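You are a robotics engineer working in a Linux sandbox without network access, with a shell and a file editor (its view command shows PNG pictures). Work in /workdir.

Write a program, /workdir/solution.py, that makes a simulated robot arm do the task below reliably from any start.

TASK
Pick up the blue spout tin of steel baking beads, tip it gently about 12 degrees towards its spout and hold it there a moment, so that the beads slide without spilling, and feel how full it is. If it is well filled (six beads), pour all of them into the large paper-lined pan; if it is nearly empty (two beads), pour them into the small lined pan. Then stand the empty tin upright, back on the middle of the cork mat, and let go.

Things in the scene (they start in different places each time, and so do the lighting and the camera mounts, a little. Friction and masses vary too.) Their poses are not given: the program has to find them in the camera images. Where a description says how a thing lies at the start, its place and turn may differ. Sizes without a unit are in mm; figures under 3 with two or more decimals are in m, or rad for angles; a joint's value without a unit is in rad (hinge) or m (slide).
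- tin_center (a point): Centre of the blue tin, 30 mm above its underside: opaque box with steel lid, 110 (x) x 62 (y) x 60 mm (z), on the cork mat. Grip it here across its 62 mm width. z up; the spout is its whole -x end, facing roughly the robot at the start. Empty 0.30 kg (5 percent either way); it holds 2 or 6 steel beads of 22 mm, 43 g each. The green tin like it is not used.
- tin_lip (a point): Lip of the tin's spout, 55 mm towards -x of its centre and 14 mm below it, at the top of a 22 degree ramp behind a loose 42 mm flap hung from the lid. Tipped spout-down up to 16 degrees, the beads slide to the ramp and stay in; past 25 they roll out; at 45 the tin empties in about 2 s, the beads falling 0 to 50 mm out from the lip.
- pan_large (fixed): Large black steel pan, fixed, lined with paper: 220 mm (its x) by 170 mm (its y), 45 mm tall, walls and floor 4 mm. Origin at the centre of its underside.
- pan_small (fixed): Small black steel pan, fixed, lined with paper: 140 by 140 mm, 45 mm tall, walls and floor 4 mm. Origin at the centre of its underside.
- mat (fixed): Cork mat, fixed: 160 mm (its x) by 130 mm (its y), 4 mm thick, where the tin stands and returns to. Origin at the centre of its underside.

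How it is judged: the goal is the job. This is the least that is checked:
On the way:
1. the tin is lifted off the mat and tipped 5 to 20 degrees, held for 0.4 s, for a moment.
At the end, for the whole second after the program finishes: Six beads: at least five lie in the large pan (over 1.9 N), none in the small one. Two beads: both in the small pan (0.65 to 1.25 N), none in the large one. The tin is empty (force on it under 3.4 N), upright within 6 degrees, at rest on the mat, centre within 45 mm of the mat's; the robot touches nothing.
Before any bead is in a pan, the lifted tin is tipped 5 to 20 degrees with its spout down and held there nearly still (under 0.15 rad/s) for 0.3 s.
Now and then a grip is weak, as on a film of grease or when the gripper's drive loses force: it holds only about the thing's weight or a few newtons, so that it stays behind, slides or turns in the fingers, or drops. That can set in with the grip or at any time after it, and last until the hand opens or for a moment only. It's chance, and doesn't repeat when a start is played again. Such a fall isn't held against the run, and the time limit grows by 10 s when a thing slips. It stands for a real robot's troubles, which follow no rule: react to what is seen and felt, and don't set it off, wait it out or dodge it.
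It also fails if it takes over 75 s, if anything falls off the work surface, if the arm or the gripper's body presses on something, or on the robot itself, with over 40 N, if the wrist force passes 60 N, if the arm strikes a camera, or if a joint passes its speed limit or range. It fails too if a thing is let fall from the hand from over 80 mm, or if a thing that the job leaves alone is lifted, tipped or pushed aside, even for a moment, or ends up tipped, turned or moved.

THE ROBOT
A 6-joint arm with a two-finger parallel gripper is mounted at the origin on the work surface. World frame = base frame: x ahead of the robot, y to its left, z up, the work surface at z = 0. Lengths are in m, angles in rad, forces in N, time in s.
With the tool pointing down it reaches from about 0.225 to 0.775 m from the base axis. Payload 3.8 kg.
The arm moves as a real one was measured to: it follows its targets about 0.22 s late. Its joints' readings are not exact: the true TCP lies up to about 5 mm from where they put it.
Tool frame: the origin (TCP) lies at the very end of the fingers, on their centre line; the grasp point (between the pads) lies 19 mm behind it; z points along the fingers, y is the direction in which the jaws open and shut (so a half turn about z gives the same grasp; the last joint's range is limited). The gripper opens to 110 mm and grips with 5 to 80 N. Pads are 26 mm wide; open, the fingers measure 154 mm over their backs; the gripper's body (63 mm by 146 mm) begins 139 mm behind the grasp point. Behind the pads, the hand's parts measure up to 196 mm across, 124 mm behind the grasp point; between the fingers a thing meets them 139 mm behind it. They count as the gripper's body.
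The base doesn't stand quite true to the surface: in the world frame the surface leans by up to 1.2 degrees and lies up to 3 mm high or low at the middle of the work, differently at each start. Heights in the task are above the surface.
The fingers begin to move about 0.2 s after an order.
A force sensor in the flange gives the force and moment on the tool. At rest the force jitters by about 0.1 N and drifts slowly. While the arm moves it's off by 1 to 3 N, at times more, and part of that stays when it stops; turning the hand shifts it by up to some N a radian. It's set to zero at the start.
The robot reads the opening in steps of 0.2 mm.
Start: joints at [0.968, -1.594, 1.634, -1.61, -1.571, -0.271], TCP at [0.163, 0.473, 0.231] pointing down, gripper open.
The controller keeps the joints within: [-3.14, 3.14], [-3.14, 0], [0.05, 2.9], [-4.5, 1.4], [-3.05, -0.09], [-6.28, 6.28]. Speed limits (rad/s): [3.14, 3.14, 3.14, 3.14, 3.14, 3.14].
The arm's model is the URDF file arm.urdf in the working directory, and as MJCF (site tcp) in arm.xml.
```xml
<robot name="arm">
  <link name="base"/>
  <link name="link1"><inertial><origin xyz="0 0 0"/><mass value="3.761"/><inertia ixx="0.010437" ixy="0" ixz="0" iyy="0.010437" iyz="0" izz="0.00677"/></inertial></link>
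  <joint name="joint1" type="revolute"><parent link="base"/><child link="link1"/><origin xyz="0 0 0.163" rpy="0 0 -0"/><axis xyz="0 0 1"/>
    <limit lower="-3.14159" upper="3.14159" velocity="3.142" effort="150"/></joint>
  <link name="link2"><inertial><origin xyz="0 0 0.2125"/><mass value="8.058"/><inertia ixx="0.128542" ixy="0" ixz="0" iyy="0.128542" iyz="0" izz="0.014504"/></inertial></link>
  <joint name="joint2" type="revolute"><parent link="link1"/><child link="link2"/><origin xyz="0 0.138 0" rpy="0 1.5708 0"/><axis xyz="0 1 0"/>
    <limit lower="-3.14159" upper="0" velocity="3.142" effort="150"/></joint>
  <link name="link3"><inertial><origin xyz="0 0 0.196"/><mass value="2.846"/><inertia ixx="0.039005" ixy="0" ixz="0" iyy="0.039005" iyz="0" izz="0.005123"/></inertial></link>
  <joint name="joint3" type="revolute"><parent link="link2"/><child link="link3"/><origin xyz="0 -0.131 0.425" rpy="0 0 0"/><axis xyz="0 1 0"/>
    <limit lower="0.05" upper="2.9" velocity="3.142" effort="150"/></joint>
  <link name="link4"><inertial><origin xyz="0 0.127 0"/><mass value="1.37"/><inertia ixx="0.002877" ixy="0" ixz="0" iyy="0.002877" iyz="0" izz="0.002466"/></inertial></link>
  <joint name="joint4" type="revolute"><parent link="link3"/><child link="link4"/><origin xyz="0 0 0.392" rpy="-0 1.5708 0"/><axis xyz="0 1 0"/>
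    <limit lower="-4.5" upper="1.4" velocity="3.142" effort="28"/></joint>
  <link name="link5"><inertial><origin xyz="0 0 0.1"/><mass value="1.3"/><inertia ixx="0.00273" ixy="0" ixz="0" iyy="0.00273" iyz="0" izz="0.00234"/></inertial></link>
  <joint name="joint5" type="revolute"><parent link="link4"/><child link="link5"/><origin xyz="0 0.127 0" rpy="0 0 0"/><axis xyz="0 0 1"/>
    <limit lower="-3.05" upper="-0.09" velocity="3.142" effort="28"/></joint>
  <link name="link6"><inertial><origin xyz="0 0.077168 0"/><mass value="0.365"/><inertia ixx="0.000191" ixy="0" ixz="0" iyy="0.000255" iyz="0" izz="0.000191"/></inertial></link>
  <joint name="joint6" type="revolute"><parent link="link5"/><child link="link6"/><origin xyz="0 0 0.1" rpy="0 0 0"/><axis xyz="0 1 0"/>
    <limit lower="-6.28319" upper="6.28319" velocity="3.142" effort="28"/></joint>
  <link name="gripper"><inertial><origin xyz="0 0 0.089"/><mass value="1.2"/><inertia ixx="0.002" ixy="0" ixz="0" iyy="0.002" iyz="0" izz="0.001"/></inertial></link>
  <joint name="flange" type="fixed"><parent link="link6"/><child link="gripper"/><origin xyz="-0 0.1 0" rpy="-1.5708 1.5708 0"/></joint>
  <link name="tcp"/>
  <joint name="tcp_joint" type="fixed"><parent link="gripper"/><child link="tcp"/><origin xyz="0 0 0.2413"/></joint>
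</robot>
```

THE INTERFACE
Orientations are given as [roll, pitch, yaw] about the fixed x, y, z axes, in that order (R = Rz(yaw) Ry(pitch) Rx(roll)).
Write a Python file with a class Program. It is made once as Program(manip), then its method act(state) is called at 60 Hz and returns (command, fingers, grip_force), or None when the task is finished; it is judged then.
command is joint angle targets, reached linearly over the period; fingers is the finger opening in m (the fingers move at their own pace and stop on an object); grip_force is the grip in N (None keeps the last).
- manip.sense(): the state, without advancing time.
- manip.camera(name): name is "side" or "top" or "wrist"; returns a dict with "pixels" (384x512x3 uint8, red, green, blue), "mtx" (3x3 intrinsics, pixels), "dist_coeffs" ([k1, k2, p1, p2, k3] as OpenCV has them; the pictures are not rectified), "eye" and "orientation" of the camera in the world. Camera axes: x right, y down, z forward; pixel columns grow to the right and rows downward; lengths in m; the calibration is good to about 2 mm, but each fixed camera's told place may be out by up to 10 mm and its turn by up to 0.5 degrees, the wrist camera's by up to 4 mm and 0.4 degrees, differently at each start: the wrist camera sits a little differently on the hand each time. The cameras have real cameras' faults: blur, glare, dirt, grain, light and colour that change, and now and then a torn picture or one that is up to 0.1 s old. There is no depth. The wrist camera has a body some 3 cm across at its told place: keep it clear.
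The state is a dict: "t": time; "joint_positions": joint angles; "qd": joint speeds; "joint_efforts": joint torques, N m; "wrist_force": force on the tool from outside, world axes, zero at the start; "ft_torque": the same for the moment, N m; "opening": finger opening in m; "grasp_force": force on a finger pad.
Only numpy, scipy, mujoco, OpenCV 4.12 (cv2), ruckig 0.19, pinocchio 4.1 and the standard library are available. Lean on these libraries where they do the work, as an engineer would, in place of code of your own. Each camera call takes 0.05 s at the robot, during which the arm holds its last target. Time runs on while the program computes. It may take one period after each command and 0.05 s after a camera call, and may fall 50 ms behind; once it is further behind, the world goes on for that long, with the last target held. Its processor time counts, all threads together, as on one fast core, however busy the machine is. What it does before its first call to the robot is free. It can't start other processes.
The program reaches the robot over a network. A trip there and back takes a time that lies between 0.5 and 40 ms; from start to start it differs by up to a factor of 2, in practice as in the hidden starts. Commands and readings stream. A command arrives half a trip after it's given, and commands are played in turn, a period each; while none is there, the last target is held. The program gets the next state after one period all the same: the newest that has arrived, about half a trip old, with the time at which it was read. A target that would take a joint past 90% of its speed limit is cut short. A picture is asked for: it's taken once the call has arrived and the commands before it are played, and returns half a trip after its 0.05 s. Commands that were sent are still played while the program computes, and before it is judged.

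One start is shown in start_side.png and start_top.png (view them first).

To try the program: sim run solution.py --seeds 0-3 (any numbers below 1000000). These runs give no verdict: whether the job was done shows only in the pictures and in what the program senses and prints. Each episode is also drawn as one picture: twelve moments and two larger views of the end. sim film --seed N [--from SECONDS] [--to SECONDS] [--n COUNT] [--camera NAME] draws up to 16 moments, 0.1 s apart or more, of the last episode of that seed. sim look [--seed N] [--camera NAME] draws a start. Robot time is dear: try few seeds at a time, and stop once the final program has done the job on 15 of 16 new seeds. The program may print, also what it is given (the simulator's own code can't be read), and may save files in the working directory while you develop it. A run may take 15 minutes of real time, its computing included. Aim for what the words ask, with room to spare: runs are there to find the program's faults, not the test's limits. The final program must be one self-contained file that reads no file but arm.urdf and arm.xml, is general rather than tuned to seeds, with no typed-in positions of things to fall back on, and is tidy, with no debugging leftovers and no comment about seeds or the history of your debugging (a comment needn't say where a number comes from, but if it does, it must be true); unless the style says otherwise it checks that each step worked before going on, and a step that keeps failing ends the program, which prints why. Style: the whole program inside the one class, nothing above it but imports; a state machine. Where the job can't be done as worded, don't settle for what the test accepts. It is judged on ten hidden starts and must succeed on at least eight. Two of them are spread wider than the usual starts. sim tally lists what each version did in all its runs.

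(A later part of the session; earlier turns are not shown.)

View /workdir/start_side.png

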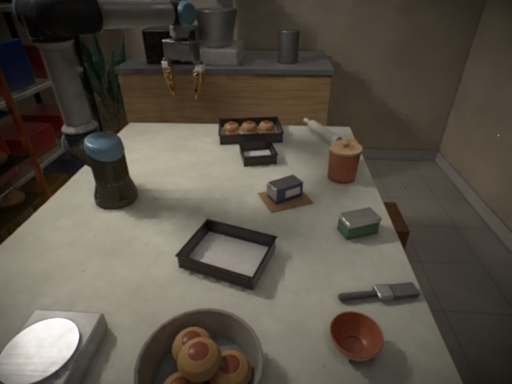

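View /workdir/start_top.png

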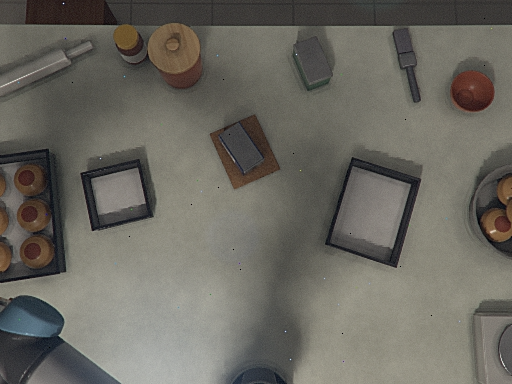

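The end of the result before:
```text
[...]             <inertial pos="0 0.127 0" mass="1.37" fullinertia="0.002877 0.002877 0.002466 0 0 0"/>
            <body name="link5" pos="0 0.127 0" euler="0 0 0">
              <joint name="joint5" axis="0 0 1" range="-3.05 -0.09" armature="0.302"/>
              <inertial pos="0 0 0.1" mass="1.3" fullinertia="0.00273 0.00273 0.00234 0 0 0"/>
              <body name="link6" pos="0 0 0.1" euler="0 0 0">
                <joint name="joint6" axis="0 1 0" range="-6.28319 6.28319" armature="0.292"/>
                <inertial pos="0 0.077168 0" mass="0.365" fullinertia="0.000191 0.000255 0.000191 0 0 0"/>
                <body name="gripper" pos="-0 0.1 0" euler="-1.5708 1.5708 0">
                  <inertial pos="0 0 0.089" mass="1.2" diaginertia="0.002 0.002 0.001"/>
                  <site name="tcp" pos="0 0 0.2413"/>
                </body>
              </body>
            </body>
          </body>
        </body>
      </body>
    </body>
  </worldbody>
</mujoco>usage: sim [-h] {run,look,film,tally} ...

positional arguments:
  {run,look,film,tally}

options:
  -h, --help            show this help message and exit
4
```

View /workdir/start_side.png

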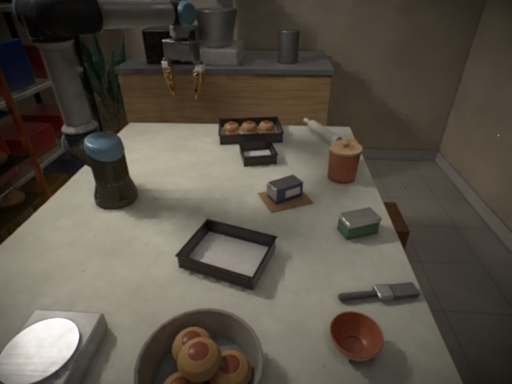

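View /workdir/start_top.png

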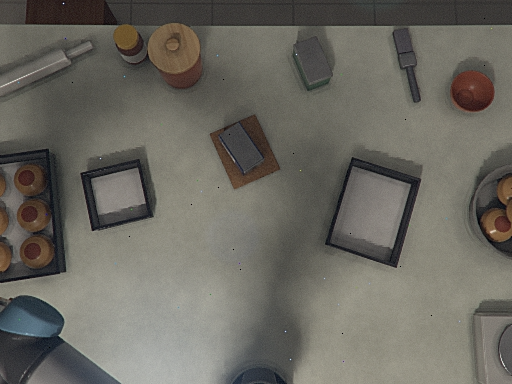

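```bash
cd /workdir; for c in run look film tally; do sim $c --help; done; for s in 1 2 3 4 5 6; do sim look --seed $s; done; ls pics
```

```text
usage: sim run [-h] [--seeds SEEDS] [--film] program

positional arguments:
  program

options:
  -h, --help     show this help message and exit
  --seeds SEEDS
  --film
usage: sim look [-h] [--seed SEED] [--camera CAMERA]

options:
  -h, --help       show this help message and exit
  --seed SEED
  --camera CAMERA
usage: sim film [-h] [--seed SEED] [--from START] [--to STOP] [--n N]
                [--camera CAMERA]

options:
  -h, --help       show this help message and exit
  --seed SEED
  --from START
  --to STOP
  --n N
  --camera CAMERA
usage: sim tally [-h] [program]

positional arguments:
  program

options:
  -h, --help  show this help message and exit
picture: /workdir/pics/look_1.png
picture: /workdir/pics/look_2.png
picture: /workdir/pics/look_3.png
picture: /workdir/pics/look_4.png
picture: /workdir/pics/look_5.png
picture: /workdir/pics/look_6.png
look_1.png
look_2.png
look_3.png
look_4.png
look_5.png
look_6.png
```

```bash
cd /workdir; python3 -c "
import cv2;print(cv2.imread('pics/look_1.png').shape)"; sim look --seed 1 --camera wrist; ls pics
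```

View /workdir/pics/look_2.png

```text
(384, 512, 3)
picture: /workdir/pics/look_7.png
look_1.png
look_2.png
look_3.png
look_4.png
look_5.png
look_6.png
look_7.png
```

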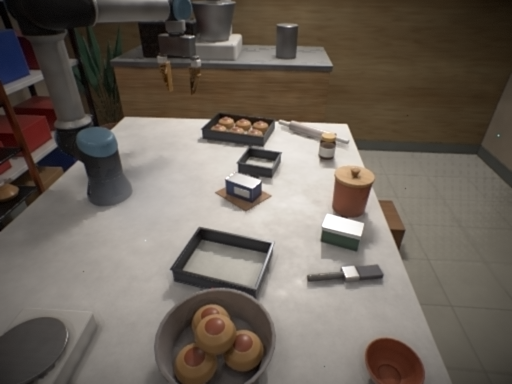

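```bash
cd /workdir; mkdir -p looks; for s in $(seq 0 23); do for c in top side; do p=$(sim look --seed $s --camera $c | awk '{print $2}'); cp $p looks/${c}_$s.png; done; done
cat > mont.py <<'E'
import cv2,sys,numpy as np
def mont(ims,n,out,s=1):
    ims=[cv2.resize(i,None,fx=s,fy=s,interpolation=cv2.INTER_AREA if s<1 else cv2.INTER_CUBIC) for i in ims]
    while len(ims)%n: ims.append(np.zeros_like(ims[0]))
    cv2.imwrite(out,np.vstack([np.hstack(ims[i:i+n]) for i in range(0,len(ims),n)]))
if __name__=='__main__':
    mont([cv2.imread(f) for f in sys.argv[4:]],int(sys.argv[2]),sys.argv[1],float(sys.argv[3]))
E
python3 mont.py m1.png 4 1 looks/top_{0..11}.png; python3 mont.py m2.png 4 1 looks/top_{12..23}.png;python3 mont.py m3.png 4 1 looks/side_{0..11}.png; sim tally
```

View /workdir/m1.png

View /workdir/m2.png

View /workdir/m3.png

View /workdir/pics/look_7.png

```text
no runs yet
```

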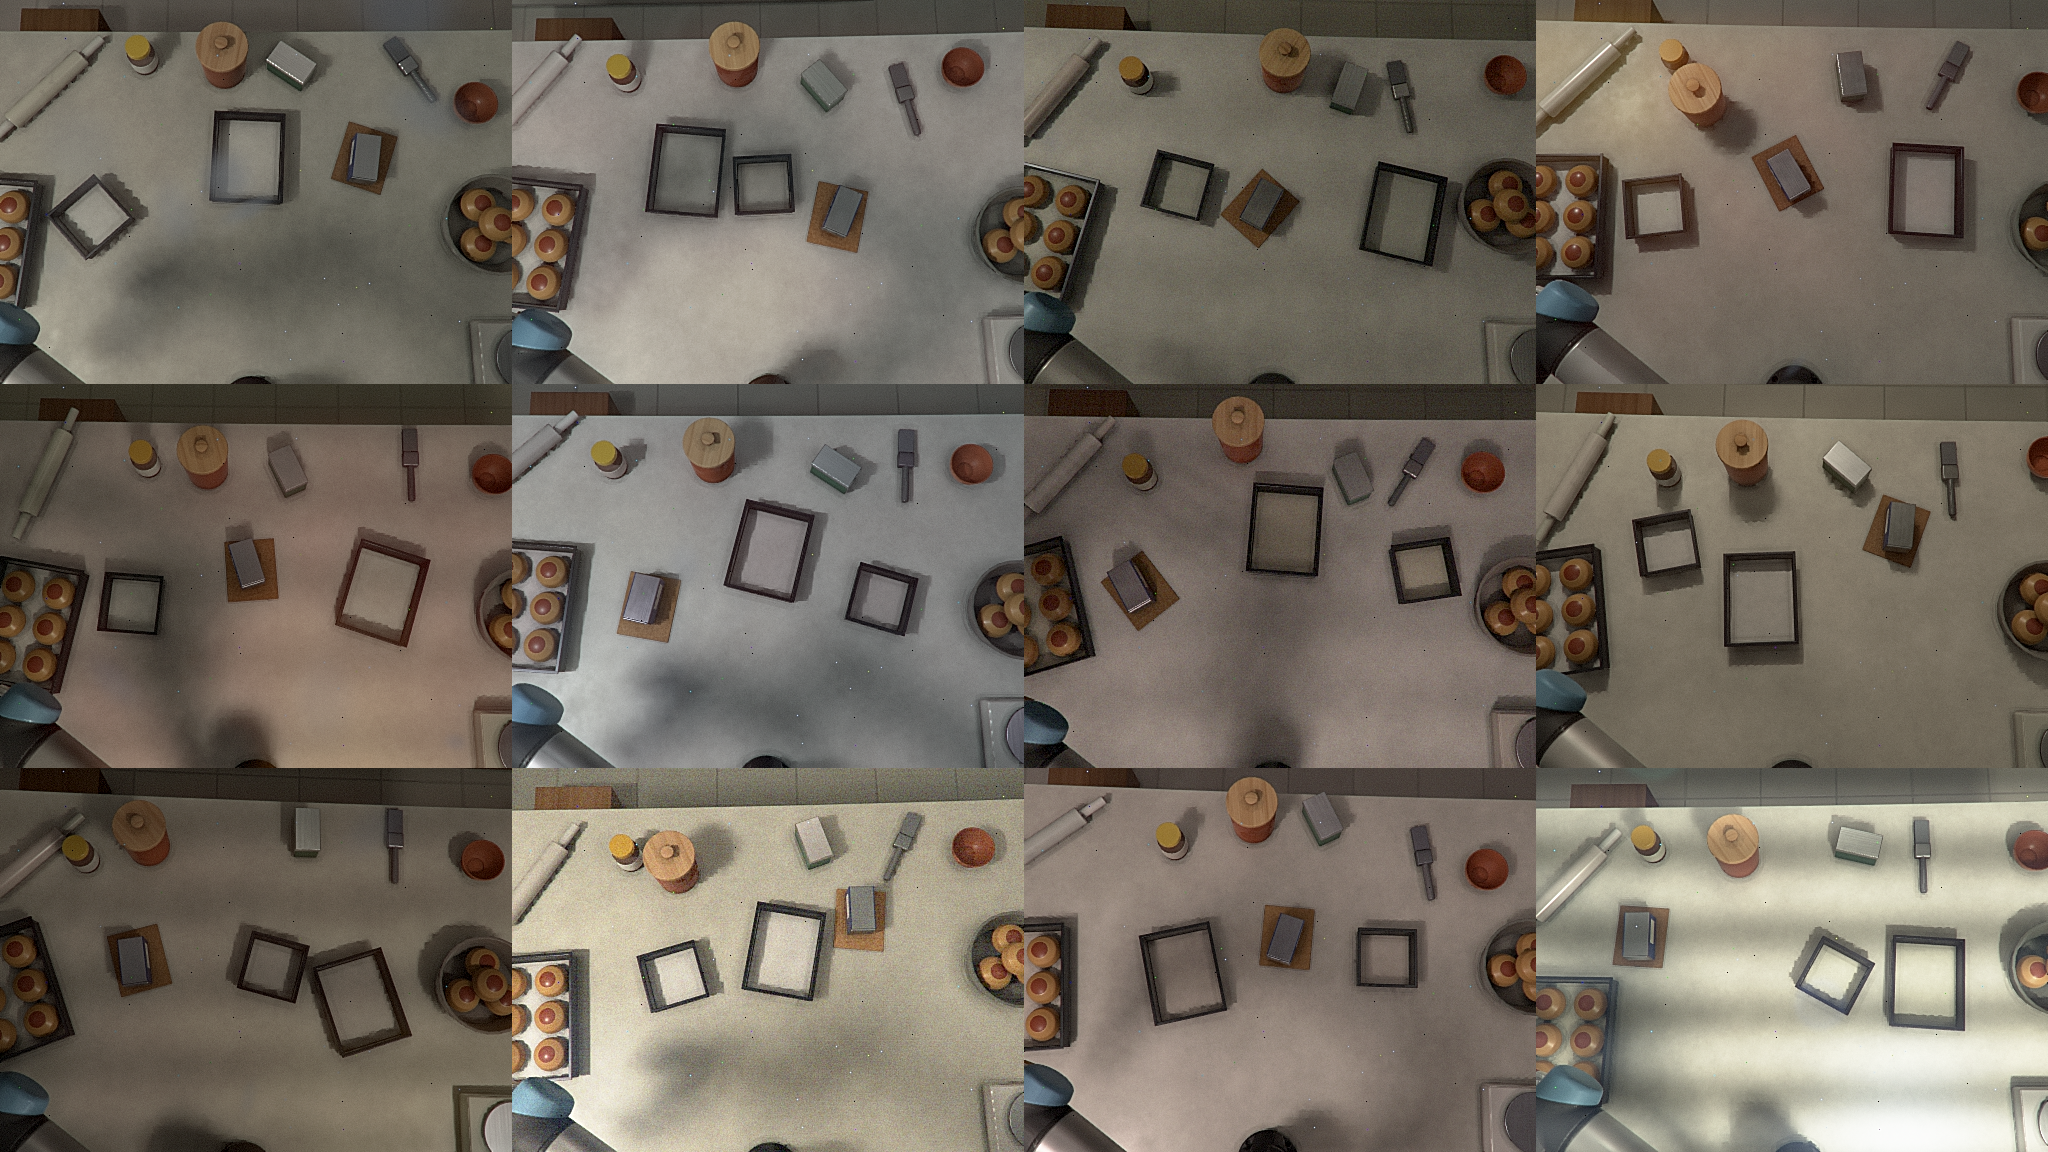

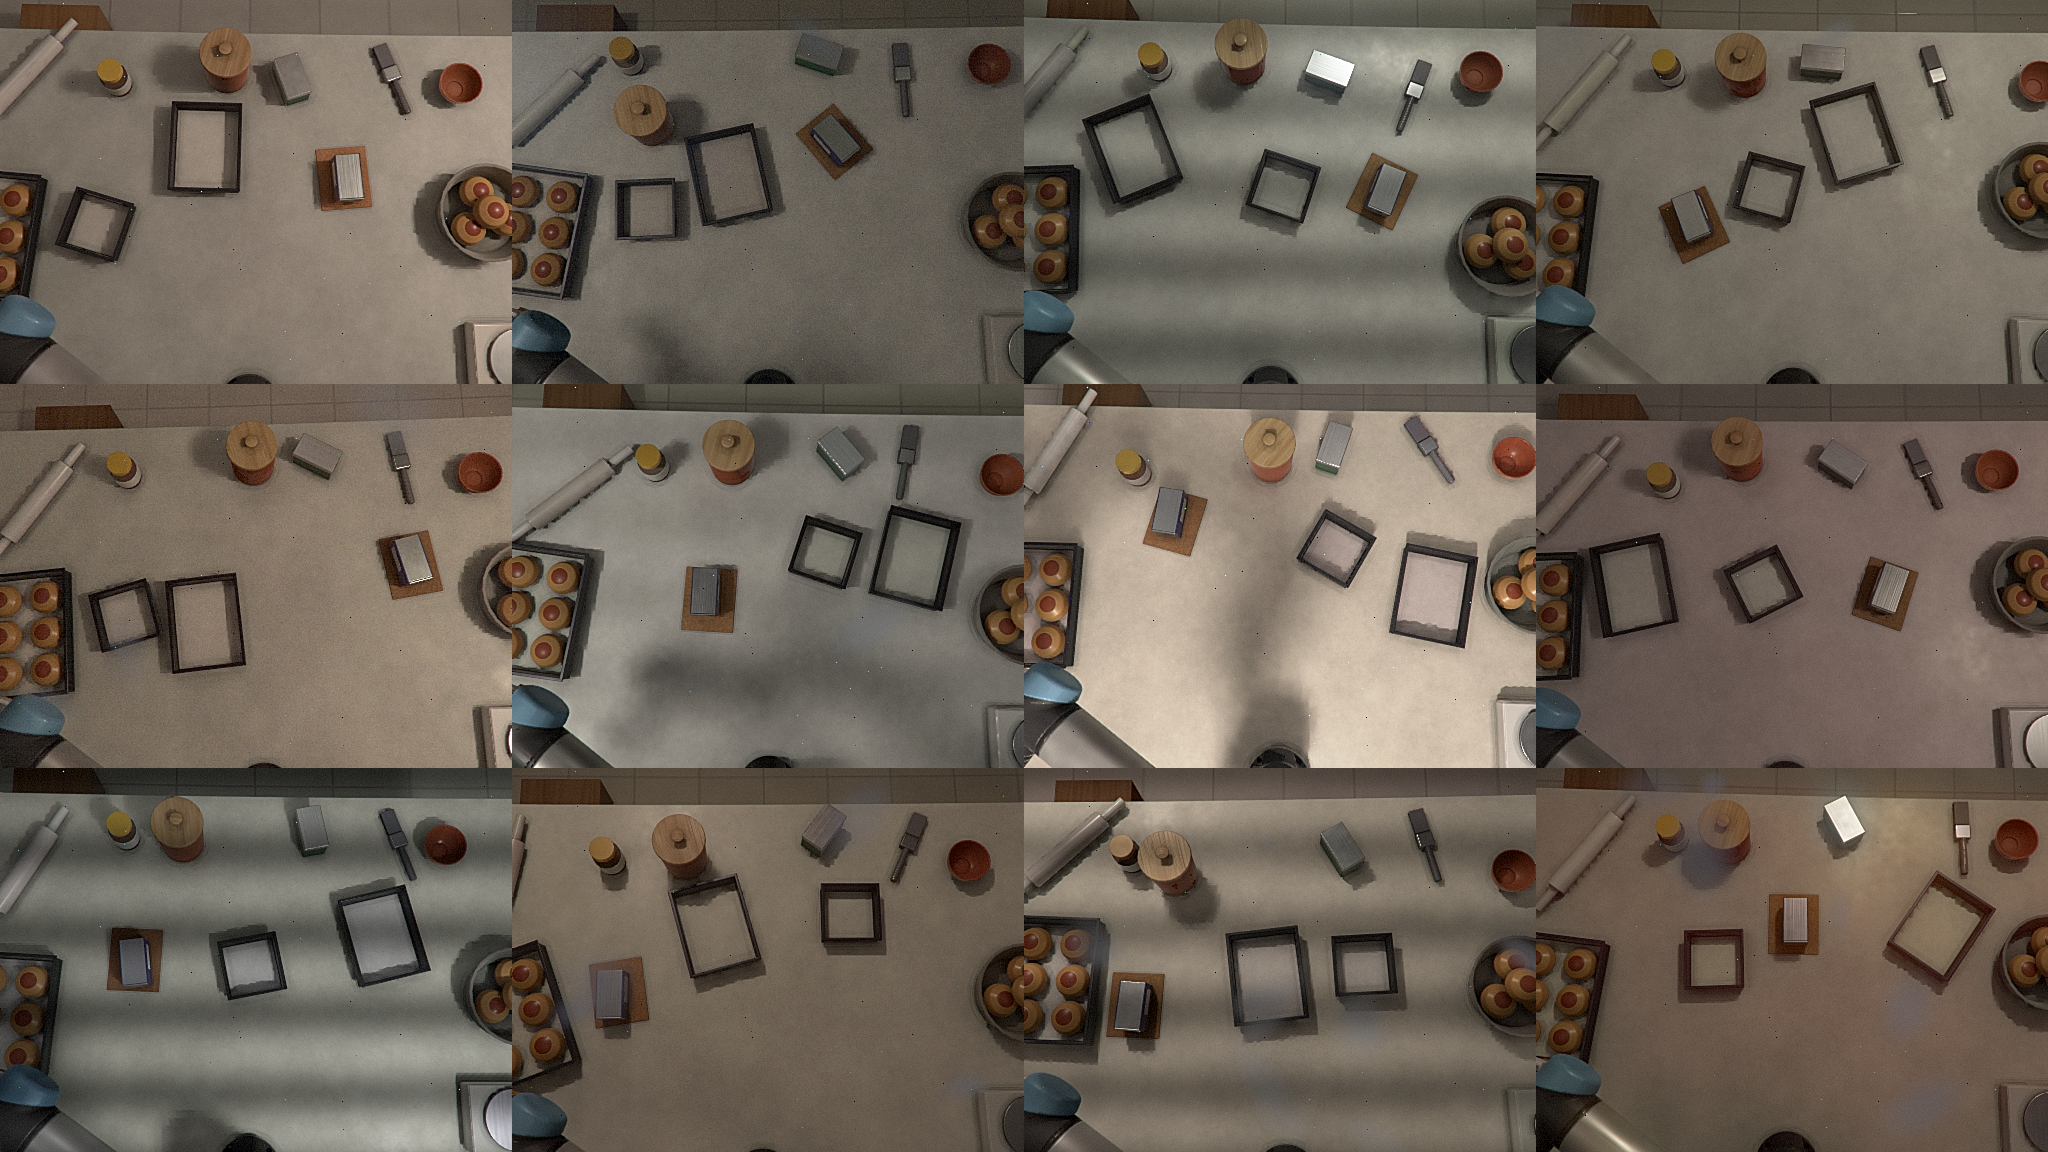

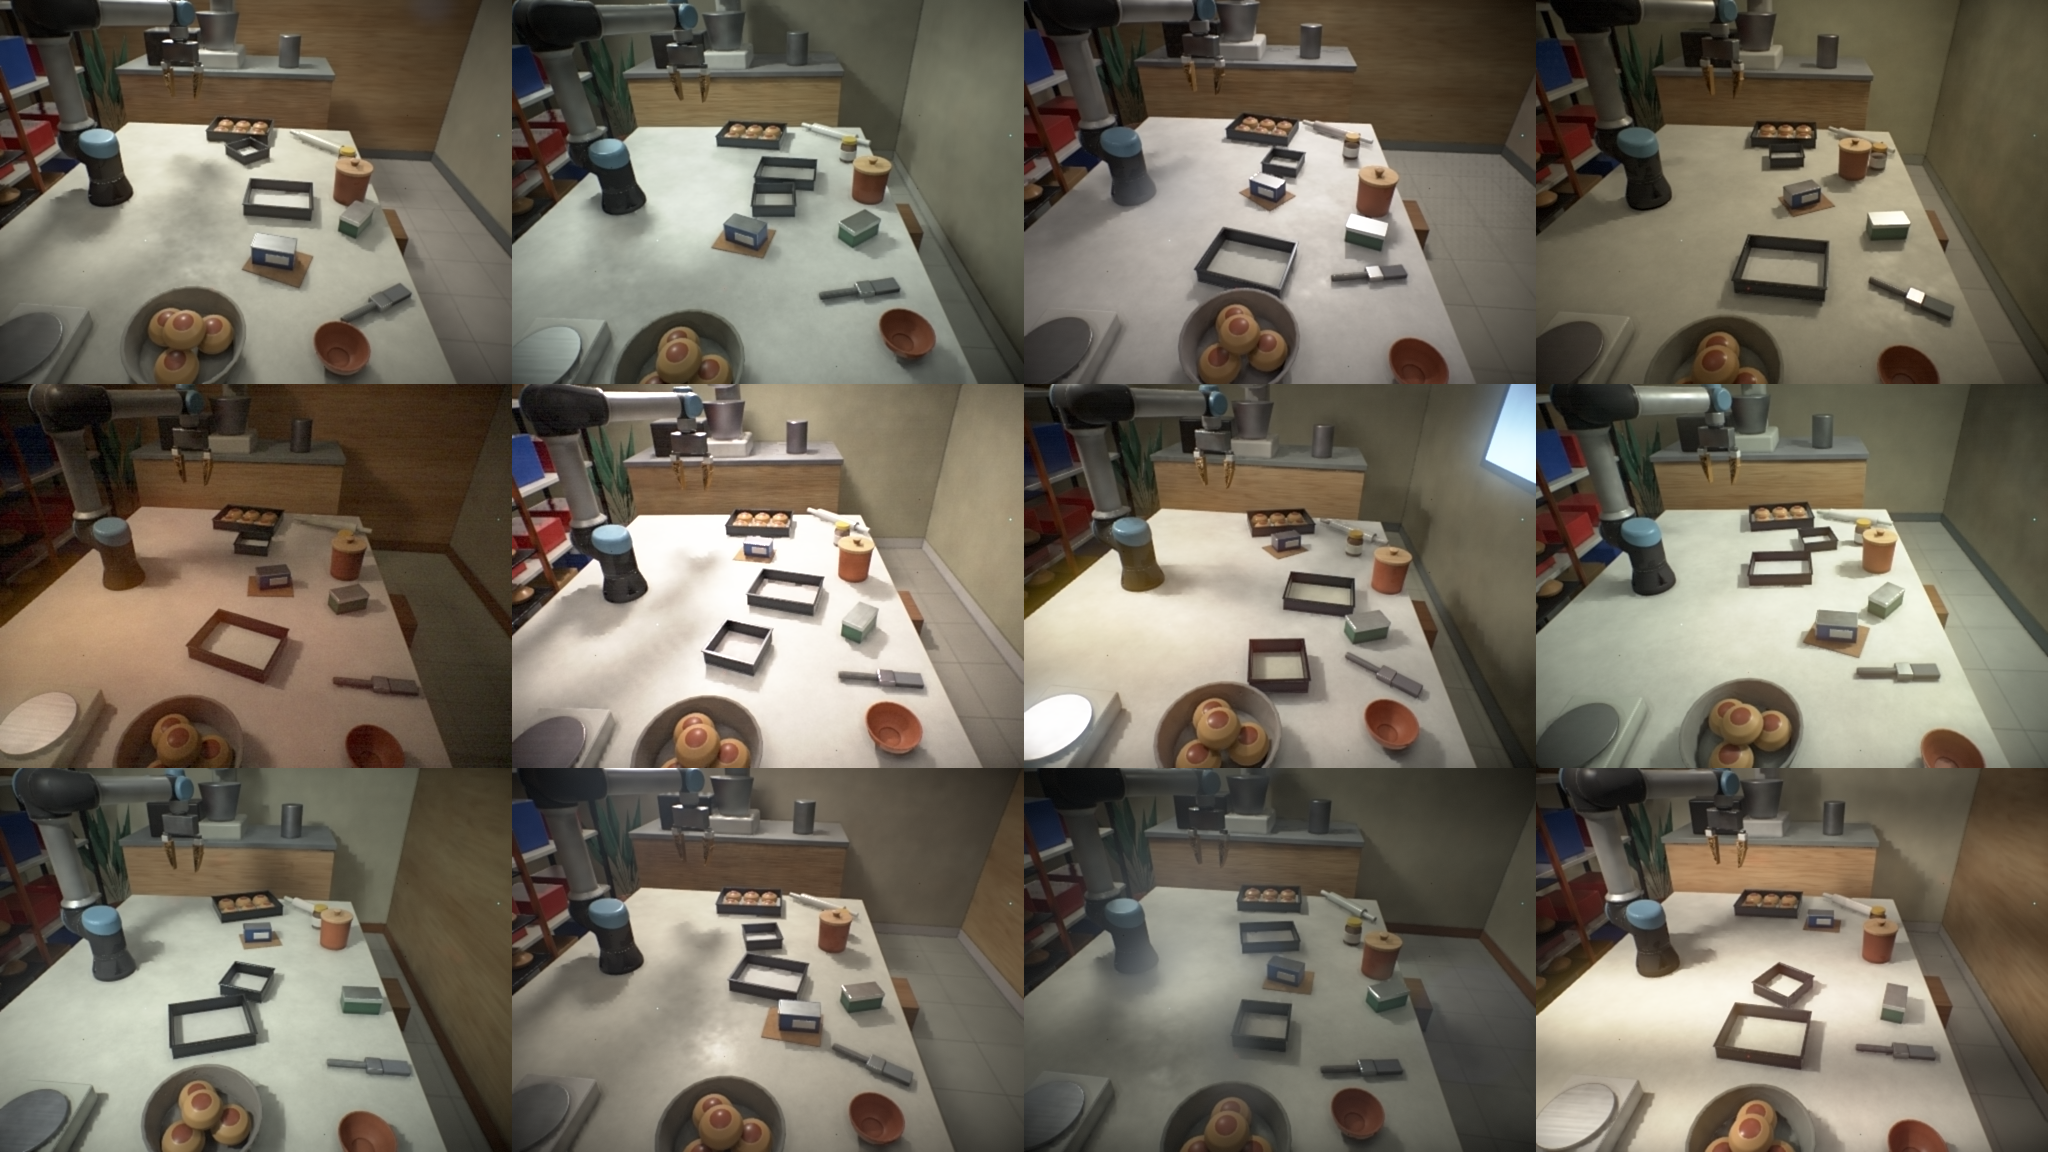

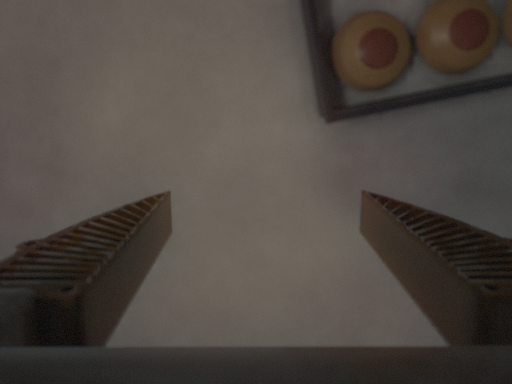

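```bash
cd /workdir; mkdir -p data; cat > probe.py <<'E'
import numpy as np, pickle, os, time
class Program:
    def __init__(s,m): s.m=m; s.n=0
    def act(s,st):
        print(st)
        d={}
        for c in ('top','side','wrist'):
            d[c]=[s.m.camera(c) for _ in range(3)]
            print(c,{k:v for k,v in d[c][0].items() if k!='pixels'}, s.m.sense()['t'])
        d['st']=st
        pickle.dump(d,open('/workdir/data/probe_%d.pkl'%time.time_ns(),'wb'))
        return None
E
sim run probe.py --seeds 0-1; ls data pics | tail -20
```

```text
seed 0: ran (2.11 s)
  peaks (forces smoothed over 0.04 s; joint_speed as a share of its limit): {'wrist_N': 0.02, 'joint_speed': 0.0}
  printed:
    {'t': 0.0, 'joint_positions': array([ 0.96768 , -1.594308,  1.633836, -1.610292, -1.5708  , -0.271356]), 'qd': array([ 0.0007117 , -0.00030936, -0.00168942,  0.00021759, -0.00136496,
            0.00017813]), 'joint_efforts': array([-1.10252152e-02, -2.39528542e+01, -2.45201895e+01, -2.78516582e+00,
           -5.29666457e-03,  2.30977923e-03]), 'wrist_force': array([0., 0., 0.]), 'ft_torque': array([-6.63760485e-05, -9.33932208e-04,  5.64945305e-04]), 'grasp_force': 0.0, 'opening': 0.110584}
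    top {'mtx': array([[489.92      ,   0.        , 255.5       ],
           [  0.        , 489.92      , 189.47333333],
           [  0.        ,   0.        ,   1.        ]]), 'dist_coeffs': array([0.0297, 0.    , 0.    , 0.    , 0.    ]), 'eye': array([ 0.30614476, -0.02243217,  1.21895135]), 'orientation': array([-2.96305351,  0.00977306, -1.58094199])} 0.25
    side {'mtx': array([[340.704,   0.   , 255.5  ],
           [  0.   , 340.704, 191.5  ],
           [  0.   ,   0.   ,   1.   ]]), 'dist_coeffs': array([-0.05,  0.06,  0.  ,  0.  ,  0.  ]), 'eye': array([ 0.59165516, -0.99277363,  0.62552896]), 'orientation': array([-2.09559367, -0.00598293,  0.08178873])} 0.525
    wrist {'mtx': array([[391.672,   0.   , 253.028],
           [  0.   , 391.672, 173.652],
           [  0.   ,   0.   ,   1.   ]]), 'dist_coeffs': array([0., 0., 0., 0., 0.]), 'eye': array([0.17477145, 0.5365119 , 0.45158942]), 'orientation': array([ 2.94272546e+00,  9.05893960e-04, -3.30453370e-01])} 0.7917
seed 1: ran (2.11 s)
  peaks (forces smoothed over 0.04 s; joint_speed as a share of its limit): {'wrist_N': 0.02, 'joint_speed': 0.0}
  printed:
    {'t': 0.0, 'joint_positions': array([ 0.967704, -1.594284,  1.6338  , -1.610316, -1.570788, -0.271284]), 'qd': array([-3.05070405e-04,  1.29093673e-04, -9.45594058e-04, -1.73870232e-05,
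            1.09066176e-03,  9.65591299e-04]), 'joint_efforts': array([-4.86159176e-01, -2.31342293e+01, -2.45849009e+01, -2.83515564e+00,
           -1.59993339e-02,  5.25154597e-03]), 'wrist_force': array([0., 0., 0.]), 'ft_torque': array([0.01082481, 0.00721612, 0.00407891]), 'grasp_force': 0.0, 'opening': 0.110584}
    top {'mtx': array([[489.92      ,   0.        , 255.5       ],
           [  0.        , 489.92      , 189.47333333],
           [  0.        ,   0.        ,   1.        ]]), 'dist_coeffs': array([0.0297, 0.    , 0.    , 0.    , 0.    ]), 'eye': array([0.30374637, 0.00457508, 1.23765588]), 'orientation': array([-2.97081454,  0.00580973, -1.59060895])} 0.25
    side {'mtx': array([[340.704,   0.   , 255.5  ],
           [  0.   , 340.704, 191.5  ],
           [  0.   ,   0.   ,   1.   ]]), 'dist_coeffs': array([-0.05,  0.06,  0.  ,  0.  ,  0.  ]), 'eye': array([ 0.60186229, -0.97112423,  0.64822752]), 'orientation': array([-2.1231223 ,  0.0424863 ,  0.06197189])} 0.525
    wrist {'mtx': array([[391.672,   0.   , 253.028],
           [  0.   , 391.672, 173.652],
           [  0.   ,   0.   ,   1.   ]]), 'dist_coeffs': array([0., 0., 0., 0., 0.]), 'eye': array([0.17476869, 0.53651328, 0.45158715]), 'orientation': array([ 2.94272523e+00,  9.05905057e-04, -3.30453293e-01])} 0.7917
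2 run
look_41.png
look_42.png
look_43.png
look_44.png
look_45.png
look_46.png
look_47.png
look_48.png
look_49.png
look_5.png
look_50.png
look_51.png
look_52.png
look_53.png
look_54.png
look_55.png
look_6.png
look_7.png
look_8.png
look_9.png
```

```bash
cd /workdir; ls . data; ls pics | grep -v look; cat > kin.py <<'E'
import mujoco,numpy as np,pickle,glob
from scipy.spatial.transform import Rotation as Ro
np.set_printoptions(precision=4,suppress=True,linewidth=160)
m=mujoco.MjModel.from_xml_path('arm.xml');d=mujoco.MjData(m)
def fk(q):
    d.qpos[:]=q;mujoco.mj_kinematics(m,d);return d.site_xpos[0].copy(),d.site_xmat[0].reshape(3,3).copy()
if __name__=='__main__':
    D=pickle.load(open(sorted(glob.glob('data/probe*'))[0],'rb'))
    p,R=fk(D['st']['joint_positions']);print(p,R)
    w=D['wrist'][0];print(R.T@(w['eye']-p));print(R.T@Ro.from_euler('xyz',w['orientation']).as_matrix())
E
python3 kin.py
```

```text
.:
arm.urdf
arm.xml
data
looks
m1.png
m2.png
m3.png
mont.py
pics
probe.py
start_side.png
start_top.png

data:
probe_1799214828222471294.pkl
probe_1799214828305964374.pkl
[0.1629 0.4727 0.2311] [[-0.3258 -0.9455 -0.    ]
 [-0.9455  0.3258  0.    ]
 [ 0.      0.     -1.    ]]
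[-0.0642  0.0095 -0.2205]
[[-0.0014  0.9803  0.1976]
 [-1.     -0.0015  0.0006]
 [ 0.0009 -0.1976  0.9803]]
```

```bash
cd /workdir; for s in $(seq 24 71); do p=$(sim look --seed $s --camera top | awk '{print $2}'); mv $p looks/top_$s.png; done
cat > coarse.py <<'E'
import cv2,numpy as np,pickle,glob,time
from scipy.spatial.transform import Rotation
def project(view,pts):
    R=Rotation.from_euler('xyz',view['orientation']).as_matrix()
    c=(pts-view['eye'])@R
    return (c@view['mtx'].T)[...,:2]/c[...,2:]
def plan(view,img,xs,ys,z):
    g=np.stack(np.meshgrid(xs,ys,[z],indexing='ij'),-1)[:,:,0]
    return cv2.remap(img,project(view,g).astype(np.float32),None,cv2.INTER_LINEAR)
def sides(size,n=8):
    t=np.linspace(-.45,.45,n);h=np.full(n,.5)
    return np.array([np.c_[h,t],np.c_[-h,t],np.c_[t,h],np.c_[t,-h]])*size
def sidemeans(m,size,yaw,cell):
    c,s=np.cos(yaw),np.sin(yaw)
    off=np.rint(sides(size)@np.array([[c,s],[-s,c]])/cell).astype(int)
    p=np.abs(off).max();M=np.pad(m,p);h,w=m.shape
    return np.array([sum(M[p+i:p+i+h,p+j:p+j+w] for i,j in sd)/len(sd) for sd in off])
def detect(view):
    img=cv2.undistort(view['pixels'],view['mtx'],view['dist_coeffs']).astype(np.float32)
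    L=np.log(cv2.GaussianBlur(img,(0,0),1.0)+8)
    g=L[...,1]
    dark=np.clip(cv2.morphologyEx(g,cv2.MORPH_BLACKHAT,np.ones((19,19),np.uint8)),0,1)
    warm=L[...,0]-L[...,2]
    cell=.005;xs=np.arange(.2,.9,cell);ys=np.arange(-.62,.62,cell)
    out={}
    D=plan(view,dark,xs,ys,.035);W=plan(view,warm,xs,ys,.004)
    for name,size in (('large',(.22,.17)),('small',(.14,.14)),('mat',(.16,.13))):
        size=np.array(size);yaws=np.radians(np.arange(-90,90,5))
        S=[]
        for y in yaws:
            if name=='mat':
                inn=sidemeans(W,size-.016,y,cell)
                s=np.clip(inn-sidemeans(W,size+.016,y,cell),-1,.6)
                core=sidemeans(W,np.array([.05,.03]),y,cell).mean(0)
                S.append(np.minimum((s.mean(0)+s.min(0))/2,2*(inn.mean(0)-core)))
            else:
                s=sidemeans(D,size-.004,y,cell)
                S.append((s.mean(0)+s.min(0))/2-sidemeans(D,size-.07,y,cell).mean(0))
        S=np.array(S);k,i,j=np.unravel_index(S.argmax(),S.shape)
        B=S.max(0);B[max(i-10,0):i+10,max(j-10,0):j+10]=-9
        out[name]=(xs[i],ys[j],yaws[k],S.max(),B.max(),size)
    return out
if __name__=='__main__':
    from mont import mont
    v=pickle.load(open(sorted(glob.glob('data/probe*'))[0],'rb'))['top'][0];ims=[]
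    for s in range(72):
        im=cv2.imread(f'looks/top_{s}.png');v['pixels']=im[...,::-1].copy();t=time.time();o=detect(v)
        print(s,'%.2f'%(time.time()-t),*['%s %.2f %5.2f %4d | %.2f %.2f;'%(k,a[0],a[1],np.degrees(a[2]),a[3],a[4]) for k,a in o.items()])
        for k,a in o.items():
            c,sn=np.cos(a[2]),np.sin(a[2]);P=np.array([[1,1],[1,-1],[-1,-1],[-1,1]])*a[5]/2@np.array([[c,sn],[-sn,c]])+a[:2]
            cv2.polylines(im,[project(v,np.c_[P,np.full(4,.004 if k=='mat' else .045)]).astype(np.int32)],True,dict(mat=(0,255,0),large=(0,0,255),small=(255,255,0))[k],2)
        ims.append(im)
    mont(ims,9,'m1.png',.45)
E
python3 coarse.py
```

View /workdir/m1.png

```text
0 0.14 large 0.60  0.03    0 | 0.60 0.23; small 0.45  0.41  -45 | 0.90 0.43; mat 0.60 -0.27  -20 | 0.50 0.12;
1 0.14 large 0.57  0.21   -5 | 0.80 0.23; small 0.53  0.02    0 | 0.73 0.30; mat 0.45 -0.17  -14 | 0.40 0.14;
2 0.15 large 0.45 -0.29  -14 | 0.82 0.23; small 0.53  0.26  -20 | 0.80 0.36; mat 0.47  0.06  -40 | 0.60 0.23;
3 0.15 large 0.50 -0.32   -5 | 0.85 0.28; small 0.47  0.34  -80 | 0.81 0.33; mat 0.56  0.02   25 | 0.56 0.21;
4 0.15 large 0.46 -0.30  -20 | 0.91 0.27; small 0.45  0.32   -5 | 0.89 0.33; mat 0.53  0.02   -5 | 0.42 0.39;
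5 0.14 large 0.57  0.00  -14 | 0.98 0.21; small 0.45 -0.27  -20 | 0.90 0.34; mat 0.45  0.31  -10 | 0.27 0.13;
6 0.15 large 0.63 -0.01   -5 | 0.88 0.28; small 0.51 -0.35  -85 | 0.89 0.31; mat 0.48  0.37   35 | 0.40 0.17;
7 0.14 large 0.45  0.09    0 | 0.74 0.27; small 0.60  0.32  -80 | 0.74 0.36; mat 0.63 -0.27  -25 | 0.41 0.18;
8 0.14 large 0.40 -0.24   14 | 0.96 0.29; small 0.49 -0.03  -20 | 0.91 0.35; mat 0.52  0.31   14 | 0.60 0.20;
9 0.14 large 0.53 -0.03  -10 | 0.89 0.31; small 0.47  0.24  -75 | 0.91 0.32; mat 0.61 -0.23   -5 | 0.30 0.14;
10 0.14 large 0.48  0.25   10 | 0.86 0.27; small 0.51 -0.25   -5 | 0.78 0.30; mat 0.57 -0.01   -5 | 0.56 0.16;
11 0.15 large 0.45 -0.32   -5 | 0.72 0.26; small 0.47 -0.09  -29 | 0.75 0.28; mat 0.37  0.56    0 | 0.27 0.20;
12 0.13 large 0.62  0.14    0 | 0.70 0.35; small 0.43  0.40  -20 | 0.87 0.32; mat 0.55 -0.22    0 | 0.59 0.14;
13 0.13 large 0.55  0.11   10 | 0.88 0.28; small 0.47  0.30  -85 | 0.70 0.34; mat 0.64 -0.17   40 | 0.54 0.18;
14 0.14 large 0.62  0.38   25 | 0.91 0.26; small 0.52  0.00   70 | 0.91 0.34; mat 0.51 -0.25  -29 | 0.48 0.20;
15 0.15 large 0.65 -0.15   14 | 0.89 0.42; small 0.52  0.07  -14 | 0.96 0.34; mat 0.44  0.26   25 | 0.38 0.17;
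16 0.14 large 0.39  0.14    5 | 0.82 0.26; small 0.42  0.33  -75 | 0.77 0.32; mat 0.54 -0.38   14 | 0.47 0.24;
17 0.17 large 0.54 -0.36  -14 | 0.96 0.28; small 0.56 -0.13  -20 | 0.97 0.40; mat 0.46  0.16   -5 | 0.38 0.27;
18 0.16 large 0.46 -0.37  -14 | 0.81 0.31; small 0.57 -0.13  -29 | 0.87 0.31; mat 0.66  0.28  -14 | 0.21 0.15;
19 0.16 large 0.49  0.40   14 | 0.77 0.29; small 0.49  0.08  -65 | 0.95 0.32; mat 0.47 -0.22  -20 | 0.36 0.19;
20 0.15 large 0.56 -0.30   14 | 0.90 0.28; small 0.49  0.02   10 | 0.96 0.36; mat 0.52  0.32    0 | 0.51 0.17;
21 0.15 large 0.59  0.14   14 | 0.85 0.24; small 0.62 -0.20    0 | 0.99 0.29; mat 0.84 -0.55  -90 | 0.22 0.18;
22 0.14 large 0.47  0.04    5 | 0.63 0.33; small 0.49 -0.20  -85 | 0.77 0.46; mat 0.41  0.38    0 | 0.57 0.33;
23 0.16 large 0.58 -0.36  -35 | 0.67 0.29; small 0.51  0.21    0 | 0.90 0.32; mat 0.61  0.01    0 | 0.57 0.24;
24 0.14 large 0.56 -0.27   20 | 0.98 0.27; small 0.68  0.20  -80 | 0.99 0.38; mat 0.51 -0.02   35 | 0.57 0.19;
25 0.15 large 0.48 -0.08  -10 | 0.84 0.28; small 0.45  0.22   -5 | 0.84 0.33; mat 0.40 -0.34    5 | 0.34 0.16;
26 0.15 large 0.54  0.37   35 | 0.92 0.27; small 0.51  0.02   70 | 0.92 0.33; mat 0.49 -0.34    5 | 0.39 0.19;
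27 0.17 large 0.44 -0.25  -20 | 0.84 0.25; small 0.69  0.21  -20 | 0.74 0.29; mat 0.61  0.03   -5 | 0.37 0.15;
28 0.15 large 0.47  0.34  -14 | 0.86 0.24; small 0.48  0.04  -59 | 0.85 0.35; mat 0.43 -0.24   10 | 0.43 0.16;
29 0.13 large 0.51 -0.32  -10 | 0.85 0.24; small 0.43  0.26  -14 | 0.88 0.36; mat 0.51 -0.07  -10 | 0.43 0.26;
30 0.14 large 0.57  0.04    0 | 0.81 0.24; small 0.39 -0.25   75 | 0.93 0.35; mat 0.54  0.27    0 | 0.59 0.16;
31 0.15 large 0.47  0.05   20 | 0.89 0.26; small 0.53  0.38  -75 | 0.87 0.30; mat 0.61 -0.20   29 | 0.45 0.19;
32 0.14 large 0.57 -0.34    5 | 0.87 0.25; small 0.60  0.02  -65 | 0.87 0.35; mat 0.60  0.29   -5 | 0.32 0.12;
33 0.15 large 0.54  0.04   10 | 0.85 0.34; small 0.67  0.27  -80 | 0.95 0.45; mat 0.54 -0.36  -29 | 0.41 0.23;
34 0.14 large 0.40 -0.23   20 | 0.87 0.23; small 0.45  0.05  -55 | 0.84 0.38; mat 0.49  0.29    5 | 0.60 0.17;
35 0.15 large 0.51 -0.00   -5 | 0.93 0.25; small 0.45 -0.29  -75 | 0.91 0.33; mat 0.49  0.38  -14 | 0.60 0.19;
36 0.15 large 0.49  0.24  -10 | 0.70 0.25; small 0.39 -0.26  -65 | 0.94 0.31; mat 0.49 -0.03    5 | 0.31 0.15;
37 0.15 large 0.58 -0.25   29 | 0.88 0.22; small 0.37  0.24  -29 | 0.72 0.37; mat 0.54 -0.01   20 | 0.53 0.43;
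38 0.14 large 0.40 -0.34   10 | 0.92 0.26; small 0.44 -0.05  -29 | 0.81 0.39; mat 0.56  0.21  -50 | 0.60 0.19;
39 0.14 large 0.55  0.40    5 | 0.90 0.31; small 0.53 -0.27  -85 | 0.91 0.37; mat 0.58  0.12    5 | 0.18 0.16;
40 0.13 large 0.50  0.28   -5 | 0.86 0.27; small 0.59 -0.30  -25 | 0.98 0.35; mat 0.51  0.05   10 | 0.54 0.15;
41 0.14 large 0.47  0.03   -5 | 0.73 0.22; small 0.51 -0.19  -65 | 0.86 0.29; mat 0.68  0.30   20 | 0.27 0.12;
42 0.14 large 0.47 -0.25  -20 | 0.71 0.30; small 0.39  0.39  -70 | 0.73 0.36; mat 0.55 -0.05  -14 | 0.30 0.18;
43 0.14 large 0.48  0.33    5 | 0.85 0.25; small 0.58 -0.36  -85 | 0.92 0.34; mat 0.53 -0.01   20 | 0.60 0.14;
44 0.15 large 0.47  0.04  -10 | 0.80 0.24; small 0.37 -0.27  -85 | 0.89 0.32; mat 0.62  0.32  -10 | 0.37 0.14;
45 0.16 large 0.63  0.38   -5 | 0.74 0.23; small 0.60 -0.36  -85 | 0.75 0.36; mat 0.55  0.12   25 | 0.49 0.15;
46 0.15 large 0.53  0.25   14 | 0.81 0.32; small 0.63 -0.37  -70 | 0.85 0.33; mat 0.63  0.03   20 | 0.44 0.16;
47 0.15 large 0.62  0.35   -5 | 0.71 0.29; small 0.52  0.09  -59 | 0.82 0.28; mat 0.59 -0.38   20 | 0.41 0.13;
48 0.16 large 0.39 -0.31  -10 | 0.73 0.24; small 0.61 -0.07   -5 | 0.70 0.31; mat 0.50  0.23    0 | 0.54 0.43;
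49 0.15 large 0.44  0.26   20 | 0.85 0.28; small 0.54 -0.20   14 | 0.90 0.34; mat 0.56  0.04   -5 | 0.38 0.26;
50 0.15 large 0.43  0.38   14 | 0.90 0.29; small 0.60  0.00   -5 | 0.77 0.37; mat 0.47 -0.28   29 | 0.59 0.26;
51 0.16 large 0.49  0.20    5 | 0.79 0.27; small 0.49 -0.04  -29 | 0.91 0.33; mat 0.35 -0.32  -20 | 0.60 0.19;
52 0.14 large 0.62  0.26  -14 | 0.81 0.23; small 0.57 -0.02  -35 | 0.85 0.36; mat 0.58 -0.32  -14 | 0.57 0.21;
53 0.14 large 0.51 -0.17   14 | 0.80 0.27; small 0.65  0.09  -75 | 0.84 0.33; mat 0.53  0.31  -29 | 0.46 0.24;
54 0.15 large 0.36  0.35    0 | 0.83 0.22; small 0.49 -0.21  -25 | 0.71 0.35; mat 0.68  0.13   20 | 0.45 0.16;
55 0.16 large 0.45  0.04   -5 | 0.93 0.21; small 0.62 -0.18  -65 | 0.94 0.35; mat 0.64  0.33  -14 | 0.60 0.40;
56 0.15 large 0.47 -0.00   -5 | 0.85 0.22; small 0.50  0.33  -90 | 0.84 0.32; mat 0.52 -0.26   14 | 0.51 0.38;
57 0.15 large 0.59 -0.35    0 | 0.97 0.26; small 0.58 -0.13  -14 | 0.78 0.35; mat 0.49  0.55  -10 | 0.36 0.34;
58 0.15 large 0.48 -0.31  -20 | 0.92 0.33; small 0.51  0.21  -85 | 0.85 0.34; mat 0.50 -0.08    0 | 0.52 0.37;
59 0.16 large 0.37  0.39   10 | 0.64 0.23; small 0.64 -0.27  -75 | 0.81 0.28; mat 0.48  0.04  -20 | 0.33 0.14;
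60 0.15 large 0.57 -0.38    0 | 0.74 0.27; small 0.46 -0.07    0 | 0.85 0.36; mat 0.54  0.34   29 | 0.32 0.20;
61 0.16 large 0.42  0.14   25 | 0.88 0.29; small 0.44 -0.16  -80 | 0.86 0.33; mat 0.43  0.35   25 | 0.40 0.18;
62 0.16 large 0.47  0.02   14 | 0.83 0.30; small 0.60 -0.27    0 | 0.73 0.31; mat 0.48  0.36   -5 | 0.58 0.17;
63 0.15 large 0.50  0.27   20 | 0.79 0.30; small 0.48 -0.28    0 | 0.90 0.32; mat 0.59 -0.05  -35 | 0.54 0.14;
64 0.15 large 0.47  0.05  -10 | 0.68 0.20; small 0.57  0.35   14 | 0.93 0.27; mat 0.62 -0.21   29 | 0.26 0.12;
65 0.15 large 0.45 -0.04  -20 | 0.71 0.30; small 0.48 -0.25  -14 | 0.65 0.30; mat 0.62  0.33  -20 | 0.26 0.18;
66 0.15 large 0.59  0.36    0 | 0.96 0.26; small 0.57 -0.38   -5 | 0.98 0.33; mat 0.60  0.03   10 | 0.60 0.19;
67 0.15 large 0.65  0.26   -5 | 0.97 0.28; small 0.41  0.10    5 | 0.91 0.37; mat 0.33  0.56    0 | 0.39 0.34;
68 0.15 large 0.45  0.35   35 | 0.92 0.27; small 0.52 -0.30  -10 | 0.91 0.34; mat 0.46 -0.11   20 | 0.31 0.16;
69 0.15 large 0.46 -0.03    5 | 0.79 0.41; small 0.53 -0.25  -90 | 0.89 0.32; mat 0.56  0.25  -35 | 0.56 0.18;
70 0.14 large 0.62  0.40   10 | 0.88 0.25; small 0.61 -0.26  -85 | 0.84 0.34; mat 0.65  0.03   14 | 0.60 0.16;
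71 0.14 large 0.38 -0.36   10 | 0.98 0.25; small 0.63 -0.06  -29 | 0.87 0.35; mat 0.40  0.31  -10 | 0.47 0.44;
```

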